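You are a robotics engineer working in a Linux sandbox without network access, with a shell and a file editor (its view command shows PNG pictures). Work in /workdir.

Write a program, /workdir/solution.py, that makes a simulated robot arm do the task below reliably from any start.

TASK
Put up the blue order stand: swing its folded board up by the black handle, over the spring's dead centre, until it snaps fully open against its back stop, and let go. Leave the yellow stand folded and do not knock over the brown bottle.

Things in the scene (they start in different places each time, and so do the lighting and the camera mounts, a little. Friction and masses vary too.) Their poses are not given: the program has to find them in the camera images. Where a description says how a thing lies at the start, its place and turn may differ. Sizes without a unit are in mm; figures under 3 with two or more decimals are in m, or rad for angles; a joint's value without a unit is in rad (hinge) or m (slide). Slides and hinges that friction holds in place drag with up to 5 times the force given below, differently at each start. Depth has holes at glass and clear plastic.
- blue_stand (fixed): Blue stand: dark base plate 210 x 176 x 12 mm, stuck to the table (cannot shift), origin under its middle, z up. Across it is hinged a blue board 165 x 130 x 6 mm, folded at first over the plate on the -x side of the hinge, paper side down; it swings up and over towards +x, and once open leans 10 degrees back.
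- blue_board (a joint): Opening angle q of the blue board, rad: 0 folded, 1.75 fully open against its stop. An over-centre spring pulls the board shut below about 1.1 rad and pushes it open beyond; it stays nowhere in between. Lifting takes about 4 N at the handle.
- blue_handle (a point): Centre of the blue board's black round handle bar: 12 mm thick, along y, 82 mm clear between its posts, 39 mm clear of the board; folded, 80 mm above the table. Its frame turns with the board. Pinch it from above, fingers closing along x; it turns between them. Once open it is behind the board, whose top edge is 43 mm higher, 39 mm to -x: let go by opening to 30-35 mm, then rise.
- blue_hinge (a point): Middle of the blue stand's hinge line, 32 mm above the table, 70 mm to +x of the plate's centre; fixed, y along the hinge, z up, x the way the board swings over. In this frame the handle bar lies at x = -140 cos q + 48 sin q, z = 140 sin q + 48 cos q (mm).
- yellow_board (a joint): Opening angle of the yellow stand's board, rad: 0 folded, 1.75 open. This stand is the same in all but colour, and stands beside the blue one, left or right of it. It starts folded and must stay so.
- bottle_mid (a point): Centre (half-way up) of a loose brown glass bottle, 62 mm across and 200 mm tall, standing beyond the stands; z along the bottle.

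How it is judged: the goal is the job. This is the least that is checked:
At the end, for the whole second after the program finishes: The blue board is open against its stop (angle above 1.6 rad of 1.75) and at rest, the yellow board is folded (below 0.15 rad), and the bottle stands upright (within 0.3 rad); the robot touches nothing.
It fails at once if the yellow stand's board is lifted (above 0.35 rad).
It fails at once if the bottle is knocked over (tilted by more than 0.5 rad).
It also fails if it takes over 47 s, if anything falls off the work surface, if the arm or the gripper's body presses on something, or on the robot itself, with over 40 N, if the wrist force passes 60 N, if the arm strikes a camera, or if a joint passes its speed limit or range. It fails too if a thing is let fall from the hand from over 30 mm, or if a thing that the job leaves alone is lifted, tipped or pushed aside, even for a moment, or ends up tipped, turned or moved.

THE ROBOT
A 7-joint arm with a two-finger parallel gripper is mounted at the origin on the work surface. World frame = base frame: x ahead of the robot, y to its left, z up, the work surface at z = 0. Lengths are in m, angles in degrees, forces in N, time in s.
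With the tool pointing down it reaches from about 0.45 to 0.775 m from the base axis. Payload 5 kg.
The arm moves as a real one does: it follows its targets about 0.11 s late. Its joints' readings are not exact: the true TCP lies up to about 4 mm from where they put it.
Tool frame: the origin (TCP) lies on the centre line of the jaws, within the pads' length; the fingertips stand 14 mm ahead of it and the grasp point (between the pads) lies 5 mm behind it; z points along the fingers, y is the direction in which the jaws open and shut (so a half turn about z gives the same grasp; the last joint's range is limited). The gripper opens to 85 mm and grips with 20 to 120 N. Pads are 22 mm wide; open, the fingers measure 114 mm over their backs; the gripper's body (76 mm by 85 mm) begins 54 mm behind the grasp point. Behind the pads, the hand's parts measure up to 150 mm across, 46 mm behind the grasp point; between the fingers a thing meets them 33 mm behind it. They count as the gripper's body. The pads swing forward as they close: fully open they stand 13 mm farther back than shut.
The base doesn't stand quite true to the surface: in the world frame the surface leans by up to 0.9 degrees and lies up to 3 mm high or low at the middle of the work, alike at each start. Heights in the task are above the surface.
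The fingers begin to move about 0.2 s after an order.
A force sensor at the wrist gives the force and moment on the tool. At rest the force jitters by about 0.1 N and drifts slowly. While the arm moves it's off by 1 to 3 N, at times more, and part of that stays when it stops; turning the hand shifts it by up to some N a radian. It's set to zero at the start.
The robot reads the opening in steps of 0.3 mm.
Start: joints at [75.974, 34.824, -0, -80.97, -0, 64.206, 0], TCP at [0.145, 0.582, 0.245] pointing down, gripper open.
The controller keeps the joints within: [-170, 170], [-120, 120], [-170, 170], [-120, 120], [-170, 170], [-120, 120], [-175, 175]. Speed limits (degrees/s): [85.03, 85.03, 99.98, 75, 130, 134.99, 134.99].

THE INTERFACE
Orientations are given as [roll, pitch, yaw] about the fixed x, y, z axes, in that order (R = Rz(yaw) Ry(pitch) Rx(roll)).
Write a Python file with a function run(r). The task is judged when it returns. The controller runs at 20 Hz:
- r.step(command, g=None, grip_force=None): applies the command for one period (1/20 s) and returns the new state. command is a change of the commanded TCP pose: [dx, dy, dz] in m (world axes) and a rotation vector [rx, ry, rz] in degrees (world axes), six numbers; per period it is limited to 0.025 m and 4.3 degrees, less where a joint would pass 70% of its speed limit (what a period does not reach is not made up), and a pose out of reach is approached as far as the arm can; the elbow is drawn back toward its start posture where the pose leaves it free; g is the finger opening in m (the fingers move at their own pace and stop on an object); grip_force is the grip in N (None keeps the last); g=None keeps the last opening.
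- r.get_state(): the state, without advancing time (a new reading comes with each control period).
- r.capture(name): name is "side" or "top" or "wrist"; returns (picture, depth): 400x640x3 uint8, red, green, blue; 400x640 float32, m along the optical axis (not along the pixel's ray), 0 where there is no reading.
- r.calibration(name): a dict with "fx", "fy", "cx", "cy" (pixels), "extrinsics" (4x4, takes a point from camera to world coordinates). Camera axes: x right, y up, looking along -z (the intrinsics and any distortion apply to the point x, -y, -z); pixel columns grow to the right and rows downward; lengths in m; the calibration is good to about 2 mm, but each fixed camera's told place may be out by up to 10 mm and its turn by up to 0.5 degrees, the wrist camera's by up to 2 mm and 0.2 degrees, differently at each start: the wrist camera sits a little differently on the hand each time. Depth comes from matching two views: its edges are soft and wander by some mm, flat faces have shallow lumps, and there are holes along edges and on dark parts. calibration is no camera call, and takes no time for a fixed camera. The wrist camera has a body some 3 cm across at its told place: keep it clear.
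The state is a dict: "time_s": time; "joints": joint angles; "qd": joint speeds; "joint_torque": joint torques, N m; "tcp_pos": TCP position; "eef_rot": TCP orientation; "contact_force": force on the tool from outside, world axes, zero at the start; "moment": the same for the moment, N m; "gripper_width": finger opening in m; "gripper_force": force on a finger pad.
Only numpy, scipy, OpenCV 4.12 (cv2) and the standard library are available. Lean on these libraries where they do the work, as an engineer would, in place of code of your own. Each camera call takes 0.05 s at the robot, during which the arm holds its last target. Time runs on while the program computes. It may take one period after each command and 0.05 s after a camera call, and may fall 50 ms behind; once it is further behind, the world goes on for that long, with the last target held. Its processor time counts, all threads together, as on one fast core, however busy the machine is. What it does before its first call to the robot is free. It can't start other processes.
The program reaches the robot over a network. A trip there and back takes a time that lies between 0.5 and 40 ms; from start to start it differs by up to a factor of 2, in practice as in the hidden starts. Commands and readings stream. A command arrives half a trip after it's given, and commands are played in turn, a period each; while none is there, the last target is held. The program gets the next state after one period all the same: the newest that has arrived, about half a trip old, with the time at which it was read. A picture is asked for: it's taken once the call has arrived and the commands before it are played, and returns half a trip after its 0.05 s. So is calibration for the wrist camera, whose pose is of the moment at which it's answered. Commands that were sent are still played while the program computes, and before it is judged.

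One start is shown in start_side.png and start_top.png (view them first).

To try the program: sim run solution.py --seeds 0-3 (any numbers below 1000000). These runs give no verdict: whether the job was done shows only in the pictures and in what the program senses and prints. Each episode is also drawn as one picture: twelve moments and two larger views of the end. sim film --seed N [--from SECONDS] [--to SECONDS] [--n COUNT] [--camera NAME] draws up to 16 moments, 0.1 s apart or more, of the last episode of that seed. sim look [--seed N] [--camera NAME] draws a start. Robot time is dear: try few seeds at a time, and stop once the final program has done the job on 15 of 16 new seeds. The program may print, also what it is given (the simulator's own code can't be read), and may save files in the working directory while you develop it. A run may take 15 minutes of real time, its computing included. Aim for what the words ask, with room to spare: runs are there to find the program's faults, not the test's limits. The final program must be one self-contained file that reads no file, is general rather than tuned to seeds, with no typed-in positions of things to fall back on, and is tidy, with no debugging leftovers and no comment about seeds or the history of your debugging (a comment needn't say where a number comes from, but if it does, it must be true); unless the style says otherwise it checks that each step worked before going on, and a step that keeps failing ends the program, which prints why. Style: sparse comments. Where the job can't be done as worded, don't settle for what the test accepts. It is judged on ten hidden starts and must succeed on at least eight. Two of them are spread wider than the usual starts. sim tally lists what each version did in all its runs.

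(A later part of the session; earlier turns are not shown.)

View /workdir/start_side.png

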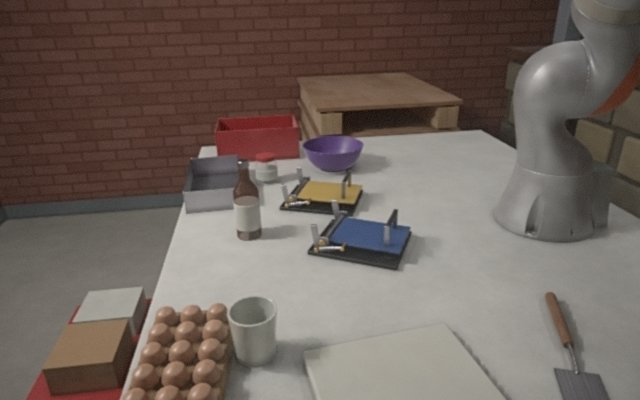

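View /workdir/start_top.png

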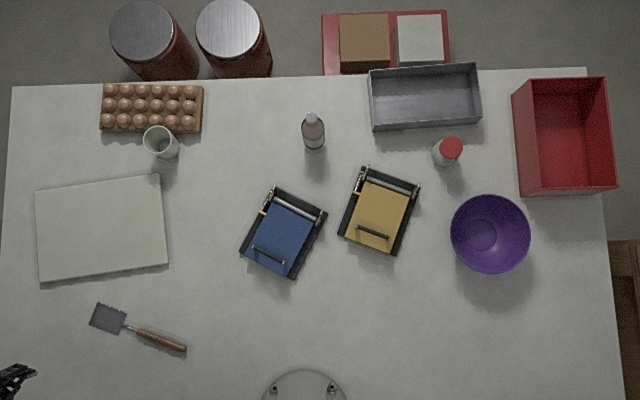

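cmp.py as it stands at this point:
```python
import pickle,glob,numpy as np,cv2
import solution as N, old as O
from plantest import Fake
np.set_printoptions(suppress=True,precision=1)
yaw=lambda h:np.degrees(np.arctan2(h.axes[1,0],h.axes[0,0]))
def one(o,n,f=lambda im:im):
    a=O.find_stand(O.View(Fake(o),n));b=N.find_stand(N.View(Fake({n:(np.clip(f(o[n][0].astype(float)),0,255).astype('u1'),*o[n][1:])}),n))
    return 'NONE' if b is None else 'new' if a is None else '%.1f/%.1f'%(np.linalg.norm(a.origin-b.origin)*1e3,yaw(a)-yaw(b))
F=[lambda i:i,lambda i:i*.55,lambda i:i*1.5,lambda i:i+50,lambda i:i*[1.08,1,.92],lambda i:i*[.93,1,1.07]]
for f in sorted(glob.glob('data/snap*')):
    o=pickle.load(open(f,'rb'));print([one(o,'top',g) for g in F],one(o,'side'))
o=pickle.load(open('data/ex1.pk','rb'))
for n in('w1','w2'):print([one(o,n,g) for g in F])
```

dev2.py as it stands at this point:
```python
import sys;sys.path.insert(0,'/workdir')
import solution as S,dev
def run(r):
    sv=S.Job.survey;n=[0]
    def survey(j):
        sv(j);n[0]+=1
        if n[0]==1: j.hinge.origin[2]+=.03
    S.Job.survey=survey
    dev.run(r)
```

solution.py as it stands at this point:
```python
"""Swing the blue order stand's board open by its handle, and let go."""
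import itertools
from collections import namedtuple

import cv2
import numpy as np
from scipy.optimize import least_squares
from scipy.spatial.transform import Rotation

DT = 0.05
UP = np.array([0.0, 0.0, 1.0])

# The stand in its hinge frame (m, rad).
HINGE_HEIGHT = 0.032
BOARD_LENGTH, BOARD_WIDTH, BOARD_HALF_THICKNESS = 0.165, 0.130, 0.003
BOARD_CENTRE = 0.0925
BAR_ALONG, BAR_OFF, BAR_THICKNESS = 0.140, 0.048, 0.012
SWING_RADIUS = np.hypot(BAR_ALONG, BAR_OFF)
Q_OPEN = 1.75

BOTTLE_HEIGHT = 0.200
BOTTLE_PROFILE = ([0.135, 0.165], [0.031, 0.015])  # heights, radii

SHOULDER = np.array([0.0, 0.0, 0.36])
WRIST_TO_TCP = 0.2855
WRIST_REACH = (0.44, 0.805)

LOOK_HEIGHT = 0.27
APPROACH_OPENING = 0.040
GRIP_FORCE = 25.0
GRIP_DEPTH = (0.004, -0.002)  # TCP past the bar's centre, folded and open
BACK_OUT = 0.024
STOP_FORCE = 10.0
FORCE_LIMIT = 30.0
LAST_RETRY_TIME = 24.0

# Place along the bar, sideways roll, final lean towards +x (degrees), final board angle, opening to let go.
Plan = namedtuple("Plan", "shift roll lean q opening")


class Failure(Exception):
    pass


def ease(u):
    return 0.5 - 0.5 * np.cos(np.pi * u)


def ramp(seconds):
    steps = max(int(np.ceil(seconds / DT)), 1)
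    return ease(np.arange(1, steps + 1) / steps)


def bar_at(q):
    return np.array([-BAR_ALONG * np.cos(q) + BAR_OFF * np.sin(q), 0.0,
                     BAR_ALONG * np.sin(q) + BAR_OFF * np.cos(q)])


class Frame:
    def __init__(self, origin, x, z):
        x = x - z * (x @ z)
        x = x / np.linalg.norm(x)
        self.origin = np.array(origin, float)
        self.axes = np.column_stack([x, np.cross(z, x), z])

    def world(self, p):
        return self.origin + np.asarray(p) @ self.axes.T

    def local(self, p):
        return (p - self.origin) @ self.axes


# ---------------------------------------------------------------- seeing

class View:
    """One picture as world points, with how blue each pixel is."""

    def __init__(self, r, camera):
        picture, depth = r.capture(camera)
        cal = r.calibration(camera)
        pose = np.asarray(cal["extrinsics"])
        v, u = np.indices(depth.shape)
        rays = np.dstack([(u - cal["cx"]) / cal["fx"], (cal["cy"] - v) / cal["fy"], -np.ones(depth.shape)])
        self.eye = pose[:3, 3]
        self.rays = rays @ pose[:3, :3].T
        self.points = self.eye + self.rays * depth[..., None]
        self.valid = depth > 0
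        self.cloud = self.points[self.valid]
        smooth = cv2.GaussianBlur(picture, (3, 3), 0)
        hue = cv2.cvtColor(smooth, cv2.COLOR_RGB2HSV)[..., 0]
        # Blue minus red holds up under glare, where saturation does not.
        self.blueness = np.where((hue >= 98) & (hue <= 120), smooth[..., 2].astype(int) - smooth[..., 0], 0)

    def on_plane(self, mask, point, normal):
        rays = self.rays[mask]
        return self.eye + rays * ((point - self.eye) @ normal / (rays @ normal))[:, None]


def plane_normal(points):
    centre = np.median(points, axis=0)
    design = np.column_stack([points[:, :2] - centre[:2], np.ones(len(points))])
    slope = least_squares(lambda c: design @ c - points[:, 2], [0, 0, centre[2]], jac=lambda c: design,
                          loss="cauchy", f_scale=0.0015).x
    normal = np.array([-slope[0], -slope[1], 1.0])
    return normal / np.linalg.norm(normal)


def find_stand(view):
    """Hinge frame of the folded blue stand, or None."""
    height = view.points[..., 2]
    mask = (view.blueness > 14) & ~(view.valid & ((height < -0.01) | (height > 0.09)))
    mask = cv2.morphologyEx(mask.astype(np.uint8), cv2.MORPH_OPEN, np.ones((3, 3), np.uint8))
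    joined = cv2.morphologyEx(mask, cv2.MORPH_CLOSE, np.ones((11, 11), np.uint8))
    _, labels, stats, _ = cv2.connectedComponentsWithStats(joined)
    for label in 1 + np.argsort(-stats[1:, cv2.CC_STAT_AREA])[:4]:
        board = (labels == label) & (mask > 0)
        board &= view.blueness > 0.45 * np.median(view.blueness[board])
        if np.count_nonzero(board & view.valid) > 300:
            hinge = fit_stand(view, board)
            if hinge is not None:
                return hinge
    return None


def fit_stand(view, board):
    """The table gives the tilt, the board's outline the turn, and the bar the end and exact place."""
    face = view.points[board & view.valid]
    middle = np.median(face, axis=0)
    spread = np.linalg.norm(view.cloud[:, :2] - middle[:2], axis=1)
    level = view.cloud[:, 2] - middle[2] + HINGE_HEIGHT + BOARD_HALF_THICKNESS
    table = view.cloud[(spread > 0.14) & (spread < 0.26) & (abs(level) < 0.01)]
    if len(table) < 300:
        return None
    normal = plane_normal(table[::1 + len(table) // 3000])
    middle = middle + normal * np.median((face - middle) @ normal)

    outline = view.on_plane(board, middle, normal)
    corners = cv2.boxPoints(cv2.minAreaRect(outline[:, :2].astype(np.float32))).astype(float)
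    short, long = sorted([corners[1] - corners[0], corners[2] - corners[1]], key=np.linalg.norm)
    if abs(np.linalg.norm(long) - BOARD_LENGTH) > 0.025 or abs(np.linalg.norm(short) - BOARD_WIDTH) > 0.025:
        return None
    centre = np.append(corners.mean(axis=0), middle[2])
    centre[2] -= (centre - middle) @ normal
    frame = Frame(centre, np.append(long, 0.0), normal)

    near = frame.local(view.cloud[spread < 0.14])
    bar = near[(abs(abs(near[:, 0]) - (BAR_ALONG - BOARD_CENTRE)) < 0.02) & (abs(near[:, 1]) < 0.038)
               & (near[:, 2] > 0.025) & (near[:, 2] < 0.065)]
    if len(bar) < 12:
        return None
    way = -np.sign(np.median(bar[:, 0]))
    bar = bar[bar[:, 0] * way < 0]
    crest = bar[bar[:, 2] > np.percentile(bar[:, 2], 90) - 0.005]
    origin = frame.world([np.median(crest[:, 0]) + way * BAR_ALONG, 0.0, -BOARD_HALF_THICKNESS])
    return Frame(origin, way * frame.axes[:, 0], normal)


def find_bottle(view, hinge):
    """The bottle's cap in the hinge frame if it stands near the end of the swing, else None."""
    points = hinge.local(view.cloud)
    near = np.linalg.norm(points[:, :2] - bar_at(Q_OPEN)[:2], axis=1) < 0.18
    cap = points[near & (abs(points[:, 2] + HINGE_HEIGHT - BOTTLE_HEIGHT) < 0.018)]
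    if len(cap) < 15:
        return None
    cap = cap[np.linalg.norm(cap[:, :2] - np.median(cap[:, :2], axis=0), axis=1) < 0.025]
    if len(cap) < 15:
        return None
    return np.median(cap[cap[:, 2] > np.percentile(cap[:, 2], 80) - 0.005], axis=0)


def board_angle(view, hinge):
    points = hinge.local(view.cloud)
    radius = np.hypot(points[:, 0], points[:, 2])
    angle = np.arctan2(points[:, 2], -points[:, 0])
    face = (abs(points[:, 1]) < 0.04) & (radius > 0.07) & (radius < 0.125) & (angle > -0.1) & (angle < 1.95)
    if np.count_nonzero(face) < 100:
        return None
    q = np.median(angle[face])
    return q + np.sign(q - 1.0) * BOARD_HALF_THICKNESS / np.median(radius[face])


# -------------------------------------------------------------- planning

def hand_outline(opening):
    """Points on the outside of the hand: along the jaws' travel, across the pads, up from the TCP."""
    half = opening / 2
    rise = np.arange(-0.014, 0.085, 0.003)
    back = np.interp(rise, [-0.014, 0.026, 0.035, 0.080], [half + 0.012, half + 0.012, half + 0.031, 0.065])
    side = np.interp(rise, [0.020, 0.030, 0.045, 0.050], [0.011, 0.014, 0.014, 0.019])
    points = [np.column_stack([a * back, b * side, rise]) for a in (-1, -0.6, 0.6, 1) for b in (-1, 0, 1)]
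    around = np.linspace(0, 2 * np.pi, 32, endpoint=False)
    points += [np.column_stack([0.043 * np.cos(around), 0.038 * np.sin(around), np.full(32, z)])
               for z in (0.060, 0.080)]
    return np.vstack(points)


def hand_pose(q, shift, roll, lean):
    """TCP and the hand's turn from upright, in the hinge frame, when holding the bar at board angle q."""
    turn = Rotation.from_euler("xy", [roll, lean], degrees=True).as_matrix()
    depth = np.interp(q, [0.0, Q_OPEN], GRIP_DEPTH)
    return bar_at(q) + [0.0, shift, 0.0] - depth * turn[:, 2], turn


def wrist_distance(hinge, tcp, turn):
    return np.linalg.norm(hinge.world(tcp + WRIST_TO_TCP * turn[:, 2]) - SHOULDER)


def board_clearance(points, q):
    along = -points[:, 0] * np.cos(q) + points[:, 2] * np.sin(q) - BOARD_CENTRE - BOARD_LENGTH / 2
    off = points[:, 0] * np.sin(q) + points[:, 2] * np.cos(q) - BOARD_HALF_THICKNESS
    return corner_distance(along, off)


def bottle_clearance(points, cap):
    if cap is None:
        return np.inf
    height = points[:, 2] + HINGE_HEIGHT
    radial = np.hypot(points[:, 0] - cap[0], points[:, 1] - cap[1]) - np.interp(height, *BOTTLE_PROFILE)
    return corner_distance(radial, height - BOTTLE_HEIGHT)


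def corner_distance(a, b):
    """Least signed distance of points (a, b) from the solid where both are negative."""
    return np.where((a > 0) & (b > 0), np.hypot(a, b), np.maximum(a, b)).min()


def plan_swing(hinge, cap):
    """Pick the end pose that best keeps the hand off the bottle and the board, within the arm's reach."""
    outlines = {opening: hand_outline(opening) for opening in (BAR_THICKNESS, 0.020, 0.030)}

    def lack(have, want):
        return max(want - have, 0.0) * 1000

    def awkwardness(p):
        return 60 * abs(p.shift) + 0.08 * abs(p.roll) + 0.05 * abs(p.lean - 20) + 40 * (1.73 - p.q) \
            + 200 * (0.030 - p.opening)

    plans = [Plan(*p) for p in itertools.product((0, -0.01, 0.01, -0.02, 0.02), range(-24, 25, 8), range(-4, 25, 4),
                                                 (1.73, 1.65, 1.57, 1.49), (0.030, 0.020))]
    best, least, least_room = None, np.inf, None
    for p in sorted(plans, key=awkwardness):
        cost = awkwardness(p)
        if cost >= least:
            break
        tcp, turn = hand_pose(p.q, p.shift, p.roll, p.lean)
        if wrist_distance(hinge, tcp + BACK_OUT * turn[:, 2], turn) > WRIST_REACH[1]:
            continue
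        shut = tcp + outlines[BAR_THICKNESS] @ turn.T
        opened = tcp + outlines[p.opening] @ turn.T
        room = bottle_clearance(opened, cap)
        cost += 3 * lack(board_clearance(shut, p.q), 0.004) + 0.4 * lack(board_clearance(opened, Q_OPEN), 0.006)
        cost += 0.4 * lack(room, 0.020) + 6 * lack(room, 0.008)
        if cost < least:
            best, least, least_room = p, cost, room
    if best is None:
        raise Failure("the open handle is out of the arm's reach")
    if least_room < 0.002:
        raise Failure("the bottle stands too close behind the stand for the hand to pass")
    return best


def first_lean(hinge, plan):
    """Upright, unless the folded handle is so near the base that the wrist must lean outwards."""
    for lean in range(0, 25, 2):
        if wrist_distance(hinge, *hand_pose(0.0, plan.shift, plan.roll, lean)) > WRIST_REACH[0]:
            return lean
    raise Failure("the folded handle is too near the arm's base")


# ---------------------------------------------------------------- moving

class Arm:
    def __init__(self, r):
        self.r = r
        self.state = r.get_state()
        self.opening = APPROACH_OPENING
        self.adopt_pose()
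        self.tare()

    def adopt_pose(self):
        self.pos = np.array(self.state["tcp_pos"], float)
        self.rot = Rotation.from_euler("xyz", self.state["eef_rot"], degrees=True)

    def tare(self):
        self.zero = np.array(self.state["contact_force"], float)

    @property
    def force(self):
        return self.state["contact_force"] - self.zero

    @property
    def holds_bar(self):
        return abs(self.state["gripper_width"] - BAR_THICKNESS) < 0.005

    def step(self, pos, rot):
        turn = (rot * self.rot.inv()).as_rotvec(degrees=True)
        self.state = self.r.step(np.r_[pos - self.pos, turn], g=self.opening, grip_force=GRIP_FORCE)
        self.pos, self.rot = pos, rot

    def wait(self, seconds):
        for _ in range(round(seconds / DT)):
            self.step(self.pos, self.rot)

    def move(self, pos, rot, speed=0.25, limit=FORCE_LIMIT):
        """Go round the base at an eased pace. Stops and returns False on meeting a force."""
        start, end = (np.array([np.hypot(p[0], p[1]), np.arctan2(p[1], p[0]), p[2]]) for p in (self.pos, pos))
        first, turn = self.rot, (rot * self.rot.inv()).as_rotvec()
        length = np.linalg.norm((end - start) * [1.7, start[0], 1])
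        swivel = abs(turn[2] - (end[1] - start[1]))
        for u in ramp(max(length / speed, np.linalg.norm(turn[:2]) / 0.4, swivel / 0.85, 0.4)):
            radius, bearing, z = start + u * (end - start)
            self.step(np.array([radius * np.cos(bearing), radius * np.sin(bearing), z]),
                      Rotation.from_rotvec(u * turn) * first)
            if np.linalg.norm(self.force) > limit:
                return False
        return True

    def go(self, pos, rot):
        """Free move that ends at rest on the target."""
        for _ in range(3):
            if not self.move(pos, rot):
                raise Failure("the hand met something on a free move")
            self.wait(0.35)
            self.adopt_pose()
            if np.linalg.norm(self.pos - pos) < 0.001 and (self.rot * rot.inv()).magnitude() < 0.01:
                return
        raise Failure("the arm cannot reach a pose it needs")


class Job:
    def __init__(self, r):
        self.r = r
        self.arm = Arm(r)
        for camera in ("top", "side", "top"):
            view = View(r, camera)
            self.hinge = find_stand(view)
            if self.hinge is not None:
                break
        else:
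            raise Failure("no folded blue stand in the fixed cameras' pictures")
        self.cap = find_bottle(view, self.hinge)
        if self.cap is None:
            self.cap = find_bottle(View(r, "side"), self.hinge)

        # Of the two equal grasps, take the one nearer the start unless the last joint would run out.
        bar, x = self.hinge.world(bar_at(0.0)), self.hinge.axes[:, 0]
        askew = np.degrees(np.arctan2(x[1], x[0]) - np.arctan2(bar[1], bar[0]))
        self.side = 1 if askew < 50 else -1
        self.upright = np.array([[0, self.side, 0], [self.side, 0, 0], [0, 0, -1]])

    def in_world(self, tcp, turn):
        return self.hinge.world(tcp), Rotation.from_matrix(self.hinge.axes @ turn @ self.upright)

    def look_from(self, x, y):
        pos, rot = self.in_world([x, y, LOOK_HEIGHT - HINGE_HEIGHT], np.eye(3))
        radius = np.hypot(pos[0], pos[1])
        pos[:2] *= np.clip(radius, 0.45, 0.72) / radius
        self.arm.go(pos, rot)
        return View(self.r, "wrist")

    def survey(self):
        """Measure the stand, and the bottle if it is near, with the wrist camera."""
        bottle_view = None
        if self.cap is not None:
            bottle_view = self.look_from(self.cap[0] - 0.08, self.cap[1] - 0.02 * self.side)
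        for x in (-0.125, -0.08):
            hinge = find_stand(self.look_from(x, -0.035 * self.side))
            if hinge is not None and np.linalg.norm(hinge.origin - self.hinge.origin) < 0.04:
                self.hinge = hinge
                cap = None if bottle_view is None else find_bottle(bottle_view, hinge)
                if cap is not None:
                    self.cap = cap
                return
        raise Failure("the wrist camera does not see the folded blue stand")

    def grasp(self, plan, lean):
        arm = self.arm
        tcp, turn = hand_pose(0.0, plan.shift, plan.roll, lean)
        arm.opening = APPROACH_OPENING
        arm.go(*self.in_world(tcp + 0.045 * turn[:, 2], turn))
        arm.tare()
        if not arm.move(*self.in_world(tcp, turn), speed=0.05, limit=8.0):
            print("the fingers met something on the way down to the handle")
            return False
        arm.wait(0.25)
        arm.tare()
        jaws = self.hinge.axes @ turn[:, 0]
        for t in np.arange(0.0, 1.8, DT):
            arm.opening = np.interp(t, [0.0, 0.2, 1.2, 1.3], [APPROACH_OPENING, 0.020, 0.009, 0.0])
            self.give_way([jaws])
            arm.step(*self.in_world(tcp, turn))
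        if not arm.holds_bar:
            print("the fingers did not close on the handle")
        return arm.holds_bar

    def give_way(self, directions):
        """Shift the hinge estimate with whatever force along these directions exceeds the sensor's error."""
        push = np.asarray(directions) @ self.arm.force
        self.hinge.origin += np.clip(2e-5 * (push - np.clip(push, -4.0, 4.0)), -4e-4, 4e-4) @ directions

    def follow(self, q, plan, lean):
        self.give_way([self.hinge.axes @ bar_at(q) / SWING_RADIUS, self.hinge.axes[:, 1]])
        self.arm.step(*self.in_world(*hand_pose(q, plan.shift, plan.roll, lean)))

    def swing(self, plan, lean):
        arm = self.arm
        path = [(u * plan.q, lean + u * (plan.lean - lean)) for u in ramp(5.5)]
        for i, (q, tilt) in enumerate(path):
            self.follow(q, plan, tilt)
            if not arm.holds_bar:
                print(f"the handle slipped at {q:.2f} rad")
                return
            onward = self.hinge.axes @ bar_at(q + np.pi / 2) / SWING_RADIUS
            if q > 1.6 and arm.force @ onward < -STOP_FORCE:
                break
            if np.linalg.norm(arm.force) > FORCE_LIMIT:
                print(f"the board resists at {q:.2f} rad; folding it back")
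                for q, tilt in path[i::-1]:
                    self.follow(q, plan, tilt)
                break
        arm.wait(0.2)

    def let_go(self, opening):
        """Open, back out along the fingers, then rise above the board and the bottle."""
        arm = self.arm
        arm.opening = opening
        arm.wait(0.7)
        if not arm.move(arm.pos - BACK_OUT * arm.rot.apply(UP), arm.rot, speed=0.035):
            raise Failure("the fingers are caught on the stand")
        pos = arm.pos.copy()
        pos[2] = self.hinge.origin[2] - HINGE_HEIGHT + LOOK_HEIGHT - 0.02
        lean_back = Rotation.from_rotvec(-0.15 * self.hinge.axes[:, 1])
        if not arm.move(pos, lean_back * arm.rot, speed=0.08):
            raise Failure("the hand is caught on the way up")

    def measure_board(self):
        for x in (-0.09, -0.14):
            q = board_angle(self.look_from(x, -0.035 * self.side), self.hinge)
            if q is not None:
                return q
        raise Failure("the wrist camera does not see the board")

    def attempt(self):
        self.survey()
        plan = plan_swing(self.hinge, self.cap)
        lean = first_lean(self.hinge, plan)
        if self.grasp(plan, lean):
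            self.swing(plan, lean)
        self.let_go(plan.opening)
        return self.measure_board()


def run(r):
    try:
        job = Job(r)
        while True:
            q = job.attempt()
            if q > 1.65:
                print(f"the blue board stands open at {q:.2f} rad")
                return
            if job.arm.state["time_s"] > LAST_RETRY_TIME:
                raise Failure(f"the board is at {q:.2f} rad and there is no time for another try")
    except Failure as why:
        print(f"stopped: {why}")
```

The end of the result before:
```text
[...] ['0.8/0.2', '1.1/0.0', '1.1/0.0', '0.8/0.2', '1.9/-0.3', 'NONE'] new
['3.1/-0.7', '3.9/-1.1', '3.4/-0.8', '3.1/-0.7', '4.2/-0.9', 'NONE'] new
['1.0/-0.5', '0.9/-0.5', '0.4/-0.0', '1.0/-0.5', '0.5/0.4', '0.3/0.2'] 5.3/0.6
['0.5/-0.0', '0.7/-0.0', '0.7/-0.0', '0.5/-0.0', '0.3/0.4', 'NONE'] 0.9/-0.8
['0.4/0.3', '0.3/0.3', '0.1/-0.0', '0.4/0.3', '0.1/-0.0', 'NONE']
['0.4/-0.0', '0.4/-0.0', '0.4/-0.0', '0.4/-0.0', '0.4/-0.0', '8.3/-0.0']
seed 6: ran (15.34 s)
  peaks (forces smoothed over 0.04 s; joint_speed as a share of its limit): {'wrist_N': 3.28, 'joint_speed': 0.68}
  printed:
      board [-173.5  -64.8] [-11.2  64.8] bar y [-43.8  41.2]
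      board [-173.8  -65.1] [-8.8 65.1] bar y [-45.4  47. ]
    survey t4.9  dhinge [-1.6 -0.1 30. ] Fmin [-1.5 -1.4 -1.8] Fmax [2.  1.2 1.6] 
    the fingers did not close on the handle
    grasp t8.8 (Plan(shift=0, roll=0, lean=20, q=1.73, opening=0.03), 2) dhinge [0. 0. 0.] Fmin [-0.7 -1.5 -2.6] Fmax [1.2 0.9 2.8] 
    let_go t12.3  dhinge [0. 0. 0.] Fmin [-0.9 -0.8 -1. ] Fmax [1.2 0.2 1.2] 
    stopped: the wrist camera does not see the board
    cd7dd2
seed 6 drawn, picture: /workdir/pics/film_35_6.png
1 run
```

```bash
cd /workdir; python3 - <<'E'
s=open('solution.py').read()
a=s.index("        smooth = cv2.Gauss");b=s.index("    def on_plane")
s=s[:a]+'''        # Colours are taken relative to the grey table. Blue minus red holds up under glare.
        table = self.valid & (abs(self.points[..., 2]) < 0.025)
        grey = np.median(picture[table][::20], axis=0) if table.any() else np.full(3, 128.0)
        colour = cv2.GaussianBlur((picture / np.maximum(grey, 1.0)).astype(np.float32), (3, 3), 0)
        hue = cv2.cvtColor(colour, cv2.COLOR_RGB2HSV)[..., 0]
        self.blueness = np.where((hue > 196) & (hue < 240), colour[..., 2] - colour[..., 0], 0.0)

'''+s[b:]
s=s.replace("view.blueness > 14","view.blueness > 0.09")
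open('solution.py','w').write(s)
E
python3 cmp.py
cat > dev2.py <<'E'
import sys;sys.path.insert(0,'/workdir')
import solution as S,dev
def run(r):
    sv=S.Job.survey;n=[0];D=S.GRIP_DEPTH
    def survey(j):
        sv(j);n[0]+=1
        S.GRIP_DEPTH=(-.026,D[1]) if n[0]==1 else D
    S.Job.survey=survey
    dev.run(r)
E
sim run dev2.py --seeds 6
```

```text
['1.3/-0.1', '1.3/-0.1', '1.4/-0.1', '1.4/-0.3', '1.9/-0.3', '1.5/-0.1'] 2.4/0.1
['0.6/-0.6', '0.6/-0.6', '0.6/-0.6', '0.3/-0.6', '0.2/-0.3', '0.6/-0.6'] 1.1/-0.7
['0.7/-0.0', '0.7/0.0', '0.6/-0.0', '0.7/-0.0', '0.6/0.0', '0.6/0.0'] 2.5/-2.3
['1.5/-0.9', '1.5/-1.0', '1.5/-1.0', '1.4/-1.0', '1.5/-1.0', '1.5/-1.0'] 3.9/0.4
['1.0/-0.1', '1.5/-0.3', '1.0/-0.1', '0.8/-0.1', '1.0/-0.1', '1.0/-0.1'] 2.2/-0.6
['1.4/0.3', '0.8/-0.0', '1.4/0.3', '1.1/0.1', '1.4/0.3', '1.4/0.3'] 8.8/-0.1
['2.6/-0.3', '1.5/0.5', '2.2/-0.0', '2.1/-0.0', '2.1/0.0', '2.2/-0.0'] 4.1/1.6
['4.1/-0.2', '3.5/-0.5', '3.9/-0.2', '3.8/-0.2', '4.0/-0.2', '3.6/-0.5'] new
['0.3/-0.4', '0.4/-0.4', '0.2/-0.4', '0.4/-0.4', '0.3/-0.4', '0.3/-0.4'] 1.1/-1.8
['0.6/-0.2', '0.3/-0.1', '0.4/-0.1', '0.2/0.0', '0.4/-0.1', '0.3/-0.1'] new
['1.6/1.7', '1.9/1.8', '1.6/1.7', '1.7/1.8', '1.6/1.7', '1.6/1.7'] 0.7/-1.3
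['1.9/1.3', '1.9/1.3', '1.9/1.3', '2.0/1.3', '2.0/1.3', '1.9/1.3'] 4.3/0.2
['1.1/0.0', '1.0/0.0', '1.1/0.0', '1.2/-0.0', '1.1/0.0', '1.0/0.0'] 7.5/0.8
['0.4/0.4', '0.3/-0.1', '0.5/-0.1', '0.2/0.3', '0.5/-0.1', '0.5/-0.1'] 0.7/-0.0
['0.7/1.4', '0.7/1.3', '0.6/1.3', '0.7/1.3', '0.7/1.4', '0.6/1.3'] NONE
['0.8/-0.4', '0.5/-0.1', '0.7/-0.4', '0.7/-0.3', '0.8/-0.4', '0.9/-0.4'] new
['0.2/0.2', '0.2/0.2', '0.2/0.2', '0.2/0.2', '1.0/0.7', '0.1/0.2'] 3.6/0.1
['1.4/-0.3', '1.2/-0.3', '1.2/-0.2', '1.2/-0.3', '1.4/-0.3', '1.4/-0.3'] 2.4/-4.4
['0.9/0.7', '0.2/1.2', '1.0/0.7', '0.8/0.8', '0.4/1.1', '0.4/1.1'] 3.7/0.3
['1.1/0.1', '1.0/0.1', '1.1/0.1', '1.3/-0.0', '1.1/0.1', '1.1/0.1'] 4.5/-1.3
['0.9/0.0', '0.9/0.0', '0.9/0.0', '1.1/0.0', '1.1/0.0', '0.9/0.0'] NONE
['2.9/-0.6', '3.2/-0.8', '2.9/-0.6', '3.3/-0.8', '3.3/-0.8', '2.9/-0.6'] new
['0.4/-0.2', '0.5/0.2', '0.4/-0.2', '0.3/-0.0', '0.2/0.1', '0.4/-0.2'] 7.8/-0.8
['1.0/-0.3', '0.5/-0.0', '0.7/-0.0', '1.0/-0.2', '0.7/-0.0', '0.6/-0.0'] 1.0/0.1
['0.2/0.2', '0.4/0.3', '0.2/0.2', '0.5/0.3', '0.4/0.3', '0.2/0.2']
['0.5/-0.0', '0.4/-0.0', '0.4/-0.0', '0.5/-0.0', '0.4/-0.0', '0.4/-0.0']
seed 6: ran (30.22 s)
  peaks (forces smoothed over 0.04 s; joint_speed as a share of its limit): {'wrist_N': 10.09, 'joint_speed': 0.7}
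  printed:
      board [-175.1  -66.2] [-9.3 66.2] bar y [-44.1  42.6]
      board [-173.9  -65. ] [-8.9 65. ] bar y [-44.7  46.6]
    survey t4.9  dhinge [-1.4  0.3  0.1] Fmin [-1.5 -1.4 -1.9] Fmax [2.  1.2 1.6] 
    the fingers did not close on the handle
    grasp t8.8 (Plan(shift=0, roll=0, lean=20, q=1.73, opening=0.03), 2) dhinge [0. 0. 0.] Fmin [-0.8 -1.4 -2.6] Fmax [1.2 0.8 2.8] 
    let_go t11.9  dhinge [0. 0. 0.] Fmin [-1.  -0.8 -1.2] Fmax [1.2 0.2 1.4] 
    measure_board t13.4  dhinge [0. 0. 0.] Fmin [-3.7 -2.1 -0.9] Fmax [3.8 1.2 0.9] 
      board [-173.6  -65. ] [-8.6 65. ] bar y [-45.5  45.9]
    survey t14.2  dhinge [-0.2  0.2 -0.1] Fmin [-1.7 -0.5 -0.3] Fmax [1.7 0.2 1. ] 
    grasp t18.3 (Plan(shift=0, roll=0, lean=20, q=1.73, opening=0.03), 2) dhinge [ 0.1  0.  -0. ] Fmin [-1.  -1.4 -3.8] Fmax [5.6 1.4 3.4] 
    swing t24.1  dhinge [-0.  -0.1  1.6] Fmin [-8.2 -5.3 -7.8] Fmax [4.7 0.8 8.3] 
    let_go t26.5  dhinge [0. 0. 0.] Fmin [-0.9 -2.3 -1.3] Fmax [0.7 0.5 1. ] 
    measure_board t28.8  dhinge [0. 0. 0.] Fmin [-1.9 -1.6 -1.1] Fmax [2.1 1.1 0.9] 
    the blue board stands open at 1.74 rad
    cd7dd2
seed 6 drawn, picture: /workdir/pics/film_36_6.png
1 run
```

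```bash
cd /workdir; sed -n 255,440p solution.py; sim run solution.py --seeds 1000-1007
```

```text
        if cost < least:
            best, least, least_room = p, cost, room
    if best is None:
        raise Failure("the open handle is out of the arm's reach")
    if least_room < 0.002:
        raise Failure("the bottle stands too close behind the stand for the hand to pass")
    return best


def first_lean(hinge, plan):
    """Upright, unless the folded handle is so near the base that the wrist must lean outwards."""
    for lean in range(0, 25, 2):
        if wrist_distance(hinge, *hand_pose(0.0, plan.shift, plan.roll, lean)) > WRIST_REACH[0]:
            return lean
    raise Failure("the folded handle is too near the arm's base")


# ---------------------------------------------------------------- moving

class Arm:
    def __init__(self, r):
        self.r = r
        self.state = r.get_state()
        self.opening = APPROACH_OPENING
        self.adopt_pose()
        self.tare()

    def adopt_pose(self):
        self.pos = np.array(self.state["tcp_pos"], float)
        self.rot = Rotation.from_euler("xyz", self.state["eef_rot"], degrees=True)

    def tare(self):
        self.zero = np.array(self.state["contact_force"], float)

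    @property
    def force(self):
        return self.state["contact_force"] - self.zero

    @property
    def holds_bar(self):
        return abs(self.state["gripper_width"] - BAR_THICKNESS) < 0.005

    def step(self, pos, rot):
        turn = (rot * self.rot.inv()).as_rotvec(degrees=True)
        self.state = self.r.step(np.r_[pos - self.pos, turn], g=self.opening, grip_force=GRIP_FORCE)
        self.pos, self.rot = pos, rot

    def wait(self, seconds):
        for _ in range(round(seconds / DT)):
            self.step(self.pos, self.rot)

    def move(self, pos, rot, speed=0.25, limit=FORCE_LIMIT):
        """Go round the base at an eased pace. Stops and returns False on meeting a force."""
        start, end = (np.array([np.hypot(p[0], p[1]), np.arctan2(p[1], p[0]), p[2]]) for p in (self.pos, pos))
        first, turn = self.rot, (rot * self.rot.inv()).as_rotvec()
        length = np.linalg.norm((end - start) * [1.7, start[0], 1])
        swivel = abs(turn[2] - (end[1] - start[1]))
        for u in ramp(max(length / speed, np.linalg.norm(turn[:2]) / 0.4, swivel / 0.85, 0.4)):
            radius, bearing, z = start + u * (end - start)
            self.step(np.array([radius * np.cos(bearing), radius * np.sin(bearing), z]),
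                      Rotation.from_rotvec(u * turn) * first)
            if np.linalg.norm(self.force) > limit:
                return False
        return True

    def go(self, pos, rot):
        """Free move that ends at rest on the target."""
        for _ in range(3):
            if not self.move(pos, rot):
                raise Failure("the hand met something on a free move")
            self.wait(0.35)
            self.adopt_pose()
            if np.linalg.norm(self.pos - pos) < 0.001 and (self.rot * rot.inv()).magnitude() < 0.01:
                return
        raise Failure("the arm cannot reach a pose it needs")


class Job:
    def __init__(self, r):
        self.r = r
        self.arm = Arm(r)
        for camera in ("top", "side", "top"):
            view = View(r, camera)
            self.hinge = find_stand(view)
            if self.hinge is not None:
                break
        else:
            raise Failure("no folded blue stand in the fixed cameras' pictures")
        self.cap = find_bottle(view, self.hinge)
        if self.cap is None:
            self.cap = find_bottle(View(r, "side"), self.hinge)

        # Of the two equal grasps, take the one nearer the start unless the last joint would run out.
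        bar, x = self.hinge.world(bar_at(0.0)), self.hinge.axes[:, 0]
        askew = np.degrees(np.arctan2(x[1], x[0]) - np.arctan2(bar[1], bar[0]))
        self.side = 1 if askew < 50 else -1
        self.upright = np.array([[0, self.side, 0], [self.side, 0, 0], [0, 0, -1]])

    def in_world(self, tcp, turn):
        return self.hinge.world(tcp), Rotation.from_matrix(self.hinge.axes @ turn @ self.upright)

    def look_from(self, x, y):
        pos, rot = self.in_world([x, y, LOOK_HEIGHT - HINGE_HEIGHT], np.eye(3))
        radius = np.hypot(pos[0], pos[1])
        pos[:2] *= np.clip(radius, 0.45, 0.72) / radius
        self.arm.go(pos, rot)
        return View(self.r, "wrist")

    def survey(self):
        """Measure the stand, and the bottle if it is near, with the wrist camera."""
        bottle_view = None
        if self.cap is not None:
            bottle_view = self.look_from(self.cap[0] - 0.08, self.cap[1] - 0.02 * self.side)
        for x in (-0.125, -0.08):
            hinge = find_stand(self.look_from(x, -0.035 * self.side))
            if hinge is not None and np.linalg.norm(hinge.origin - self.hinge.origin) < 0.04:
                self.hinge = hinge
                cap = None if bottle_view is None else find_bottle(bottle_view, hinge)
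                if cap is not None:
                    self.cap = cap
                return
        raise Failure("the wrist camera does not see the folded blue stand")

    def grasp(self, plan, lean):
        arm = self.arm
        tcp, turn = hand_pose(0.0, plan.shift, plan.roll, lean)
        arm.opening = APPROACH_OPENING
        arm.go(*self.in_world(tcp + 0.045 * turn[:, 2], turn))
        arm.tare()
        if not arm.move(*self.in_world(tcp, turn), speed=0.05, limit=8.0):
            print("the fingers met something on the way down to the handle")
            return False
        arm.wait(0.25)
        arm.tare()
        jaws = self.hinge.axes @ turn[:, 0]
        for t in np.arange(0.0, 1.8, DT):
            arm.opening = np.interp(t, [0.0, 0.2, 1.2, 1.3], [APPROACH_OPENING, 0.020, 0.009, 0.0])
            self.give_way([jaws])
            arm.step(*self.in_world(tcp, turn))
        if not arm.holds_bar:
            print("the fingers did not close on the handle")
        return arm.holds_bar

    def give_way(self, directions):
        """Shift the hinge estimate with whatever force along these directions exceeds the sensor's error."""
        push = np.asarray(directions) @ self.arm.force
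        self.hinge.origin += np.clip(2e-5 * (push - np.clip(push, -4.0, 4.0)), -4e-4, 4e-4) @ directions

    def follow(self, q, plan, lean):
        self.give_way([self.hinge.axes @ bar_at(q) / SWING_RADIUS, self.hinge.axes[:, 1]])
        self.arm.step(*self.in_world(*hand_pose(q, plan.shift, plan.roll, lean)))

    def swing(self, plan, lean):
        arm = self.arm
        path = [(u * plan.q, lean + u * (plan.lean - lean)) for u in ramp(5.5)]
        for i, (q, tilt) in enumerate(path):
            self.follow(q, plan, tilt)
            if not arm.holds_bar:
                print(f"the handle slipped at {q:.2f} rad")
                return
            onward = self.hinge.axes @ bar_at(q + np.pi / 2) / SWING_RADIUS
            if q > 1.6 and arm.force @ onward < -STOP_FORCE:
                break
            if np.linalg.norm(arm.force) > FORCE_LIMIT:
                print(f"the board resists at {q:.2f} rad; folding it back")
                for q, tilt in path[i::-1]:
                    self.follow(q, plan, tilt)
                break
        arm.wait(0.2)

    def let_go(self, opening):
        """Open, back out along the fingers, then rise above the board and the bottle."""
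        arm = self.arm
        arm.opening = opening
        arm.wait(0.7)
        if not arm.move(arm.pos - BACK_OUT * arm.rot.apply(UP), arm.rot, speed=0.035):
            raise Failure("the fingers are caught on the stand")
        pos = arm.pos.copy()
        pos[2] = self.hinge.origin[2] - HINGE_HEIGHT + LOOK_HEIGHT - 0.02
        lean_back = Rotation.from_rotvec(-0.15 * self.hinge.axes[:, 1])
        if not arm.move(pos, lean_back * arm.rot, speed=0.08):
            raise Failure("the hand is caught on the way up")

    def measure_board(self):
        for x in (-0.09, -0.14):
            q = board_angle(self.look_from(x, -0.035 * self.side), self.hinge)
seed 1000: ran (21.14 s, 0.07 s of it while the program computed)
  peaks (forces smoothed over 0.04 s; joint_speed as a share of its limit): {'wrist_N': 9.22, 'joint_speed': 0.7}
  printed:
    the blue board stands open at 1.74 rad
seed 1001: ran (19.42 s, 0.14 s of it while the program computed)
  peaks (forces smoothed over 0.04 s; joint_speed as a share of its limit): {'wrist_N': 9.58, 'joint_speed': 0.7}
  printed:
    the blue board stands open at 1.74 rad
seed 1002: ran (20.8 s, 0.12 s of it while the program computed)
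  peaks (forces smoothed over 0.04 s; joint_speed as a share of its limit): {'wrist_N': 9.71, 'joint_speed': 0.7}
  printed:
    the blue board stands open at 1.74 rad
seed 1003: ran (18.75 s, 0.13 s of it while the program computed)
  peaks (forces smoothed over 0.04 s; joint_speed as a share of its limit): {'wrist_N': 10.16, 'joint_speed': 0.7}
  printed:
    the blue board stands open at 1.74 rad
seed 1004: ran (20.46 s)
  peaks (forces smoothed over 0.04 s; joint_speed as a share of its limit): {'wrist_N': 8.52, 'joint_speed': 0.7}
  printed:
    the blue board stands open at 1.74 rad
seed 1005: ran (20.61 s, 0.05 s of it while the program computed)
  peaks (forces smoothed over 0.04 s; joint_speed as a share of its limit): {'wrist_N': 8.87, 'joint_speed': 0.7}
  printed:
    the blue board stands open at 1.74 rad
seed 1006: ran (20.82 s, 0.07 s of it while the program computed)
  peaks (forces smoothed over 0.04 s; joint_speed as a share of its limit): {'wrist_N': 14.13, 'joint_speed': 0.7}
  printed:
    the blue board stands open at 1.73 rad
seed 1007: ran (20.88 s, 0.11 s of it while the program computed)
  peaks (forces smoothed over 0.04 s; joint_speed as a share of its limit): {'wrist_N': 15.88, 'joint_speed': 0.7}
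  printed:
    the blue board stands open at 1.74 rad
seed 1000 drawn, picture: /workdir/pics/film_44_1000.png
seed 1001 drawn, picture: /workdir/pics/film_44_1001.png
seed 1002 drawn, picture: /workdir/pics/film_44_1002.png
seed 1003 drawn, picture: /workdir/pics/film_44_1003.png
seed 1004 drawn, picture: /workdir/pics/film_44_1004.png
seed 1005 drawn, picture: /workdir/pics/film_44_1005.png
seed 1006 drawn, picture: /workdir/pics/film_44_1006.png
seed 1007 drawn, picture: /workdir/pics/film_44_1007.png
8 run
```

```bash
cd /workdir; sim run solution.py --seeds 1008-1015 | grep -v drawn; sim tally solution.py; python3 -c "
import cv2,numpy as np,glob
for n,rg in(('a',range(1000,1008)),('b',range(1008,1016))):
    T=[]
    for s in rg:
        im=cv2.imread(glob.glob(f'pics/film_*_{s}.png')[0])
        z=lambda a:cv2.resize(a,(300,225),interpolation=3)
        T.append(np.hstack([im[:225,:300],im[450:675,900:1200],z(im[675:,600:])]))
    cv2.imwrite(f'm{n}.png',np.vstack([np.hstack(T[i:i+2]) for i in range(0,8,2)]))"
```

View /workdir/ma.png

View /workdir/mb.png

```text
seed 1008: ran (20.56 s, 0.13 s of it while the program computed)
  peaks (forces smoothed over 0.04 s; joint_speed as a share of its limit): {'wrist_N': 19.88, 'joint_speed': 0.7}
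  printed:
    the blue board stands open at 1.75 rad
seed 1009: ran (18.77 s, 0.08 s of it while the program computed)
  peaks (forces smoothed over 0.04 s; joint_speed as a share of its limit): {'wrist_N': 17.71, 'joint_speed': 0.7}
  printed:
    the blue board stands open at 1.73 rad
seed 1010: ran (20.85 s, 0.12 s of it while the program computed)
  peaks (forces smoothed over 0.04 s; joint_speed as a share of its limit): {'wrist_N': 10.16, 'joint_speed': 0.63}
  printed:
    the blue board stands open at 1.75 rad
seed 1011: ran (19.59 s, 0.14 s of it while the program computed)
  peaks (forces smoothed over 0.04 s; joint_speed as a share of its limit): {'wrist_N': 9.75, 'joint_speed': 0.7}
  printed:
    the blue board stands open at 1.74 rad
seed 1012: ran (21.09 s, 0.12 s of it while the program computed)
  peaks (forces smoothed over 0.04 s; joint_speed as a share of its limit): {'wrist_N': 16.98, 'joint_speed': 0.7}
  printed:
    the blue board stands open at 1.73 rad
seed 1013: ran (21.16 s, 0.06 s of it while the program computed)
  peaks (forces smoothed over 0.04 s; joint_speed as a share of its limit): {'wrist_N': 14.4, 'joint_speed': 0.7}
  printed:
    the blue board stands open at 1.73 rad
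seed 1014: ran (19.11 s, 0.05 s of it while the program computed)
  peaks (forces smoothed over 0.04 s; joint_speed as a share of its limit): {'wrist_N': 18.28, 'joint_speed': 0.6}
  printed:
    the blue board stands open at 1.75 rad
seed 1015: ran (20.06 s, 0.17 s of it while the program computed)
  peaks (forces smoothed over 0.04 s; joint_speed as a share of its limit): {'wrist_N': 12.15, 'joint_speed': 0.64}
  printed:
    the blue board stands open at 1.75 rad
8 run
version 1, ex1.py: 1 runs, on seeds 0; peak wrist force 1 N, highest fall 0 mm, largest shift of a thing to be left alone 0 mm
version 2, snap.py: 24 runs, on seeds 1-24; peak wrist force 0 N, highest fall 0 mm, largest shift of a thing to be left alone 0 mm
version 3, ex2.py: 1 runs, on seeds 4; peak wrist force 0 N, highest fall 0 mm, largest shift of a thing to be left alone 0 mm
version 4, dev.py: 6 runs, on seeds 0,3-4,9-10,17; peak wrist force 21 N, highest fall 0 mm, largest shift of a thing to be left alone 0 mm
version 5, dev.py: 2 runs, on seeds 1,10; peak wrist force 20 N, highest fall 0 mm, largest shift of a thing to be left alone 0 mm
version 6, dev2.py: 1 runs, on seeds 6; peak wrist force 3 N, highest fall 0 mm, largest shift of a thing to be left alone 0 mm
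version 7, dev2.py: 1 runs, on seeds 6; peak wrist force 10 N, highest fall 0 mm, largest shift of a thing to be left alone 0 mm
version 8, solution.py as it stands: 16 runs, on seeds 1000-1015; peak wrist force 20 N, highest fall 0 mm, largest shift of a thing to be left alone 0 mm
```

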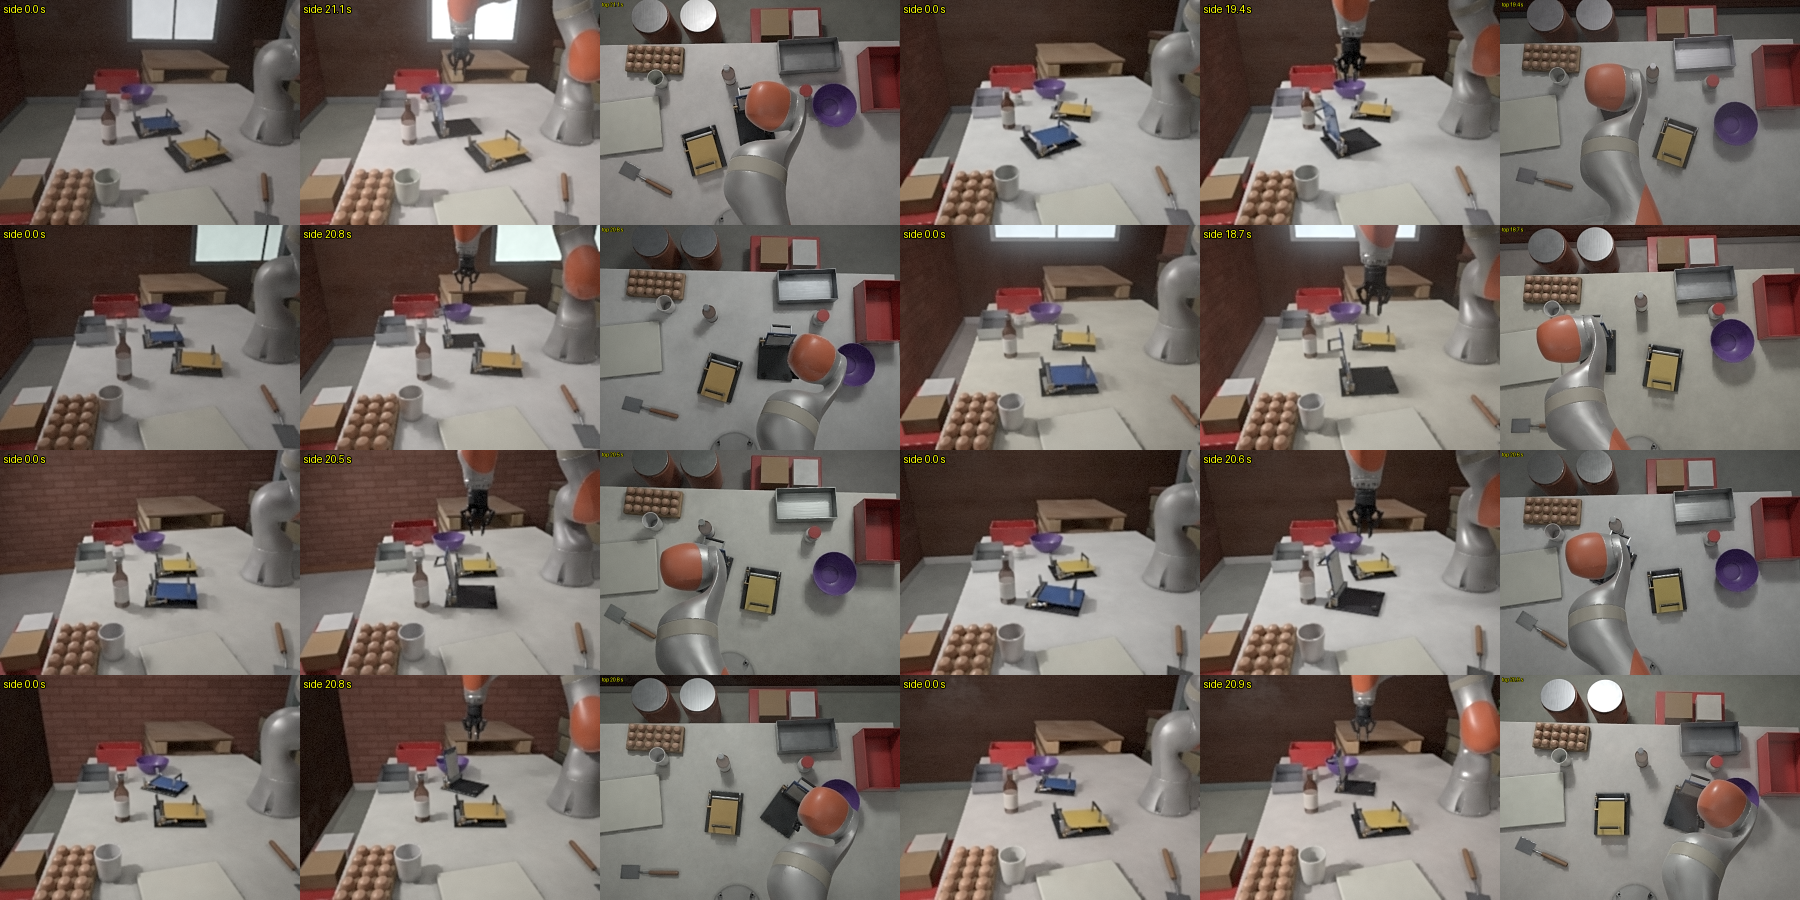

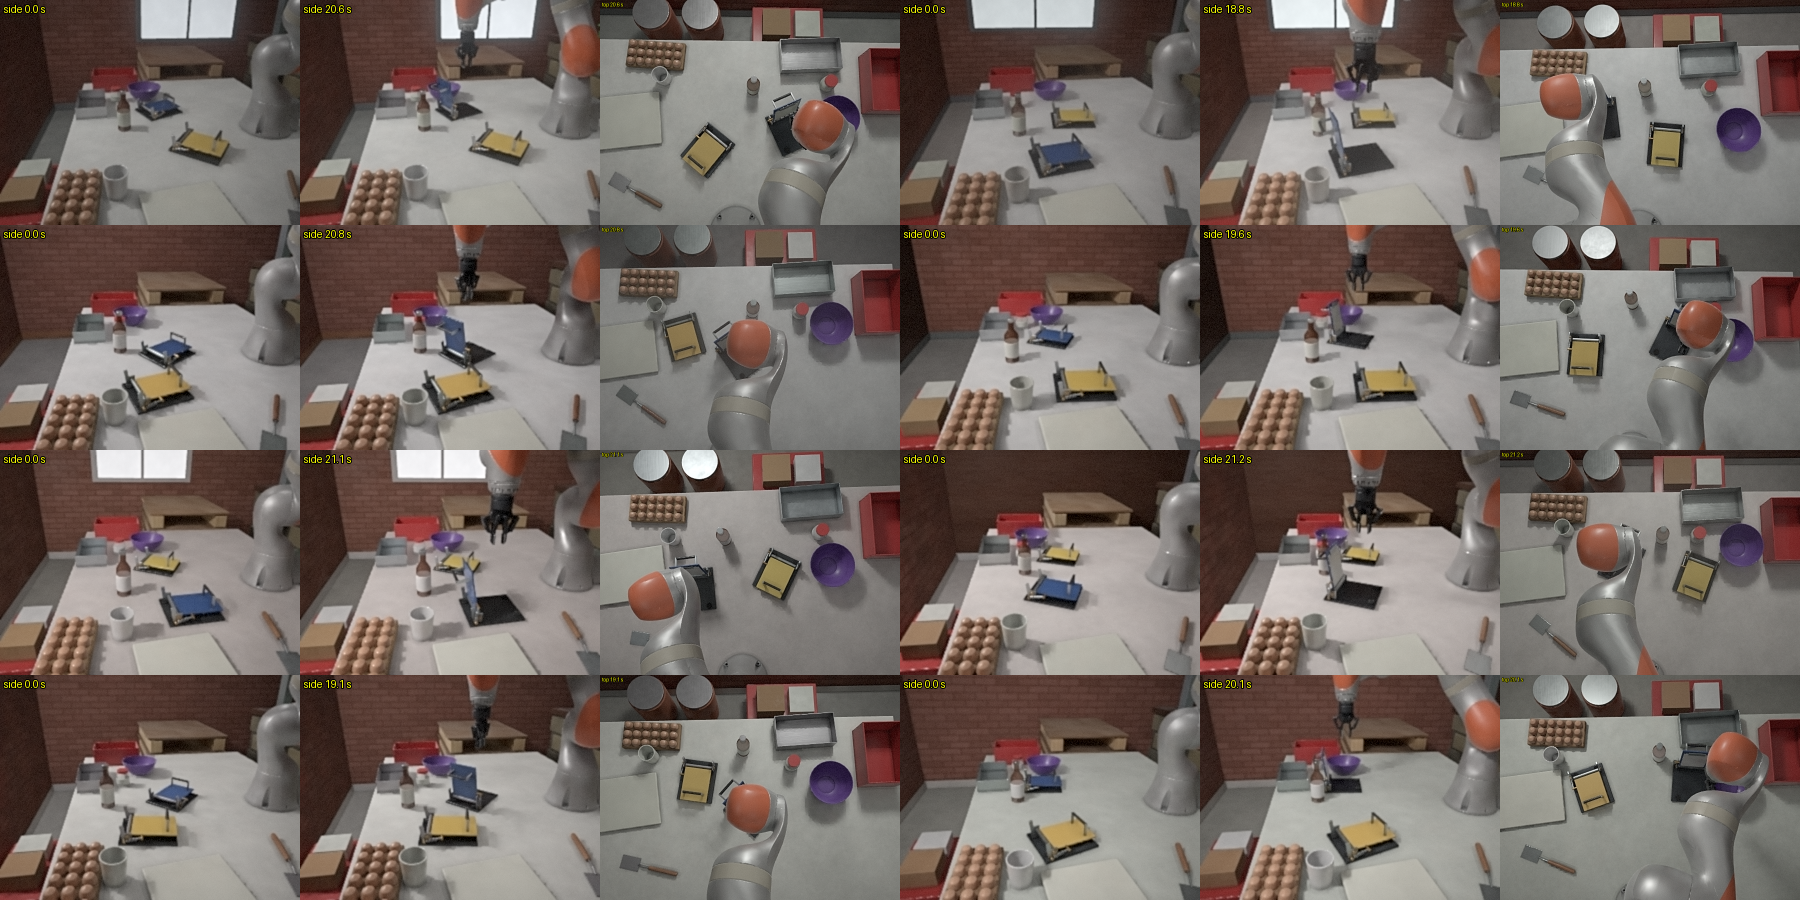

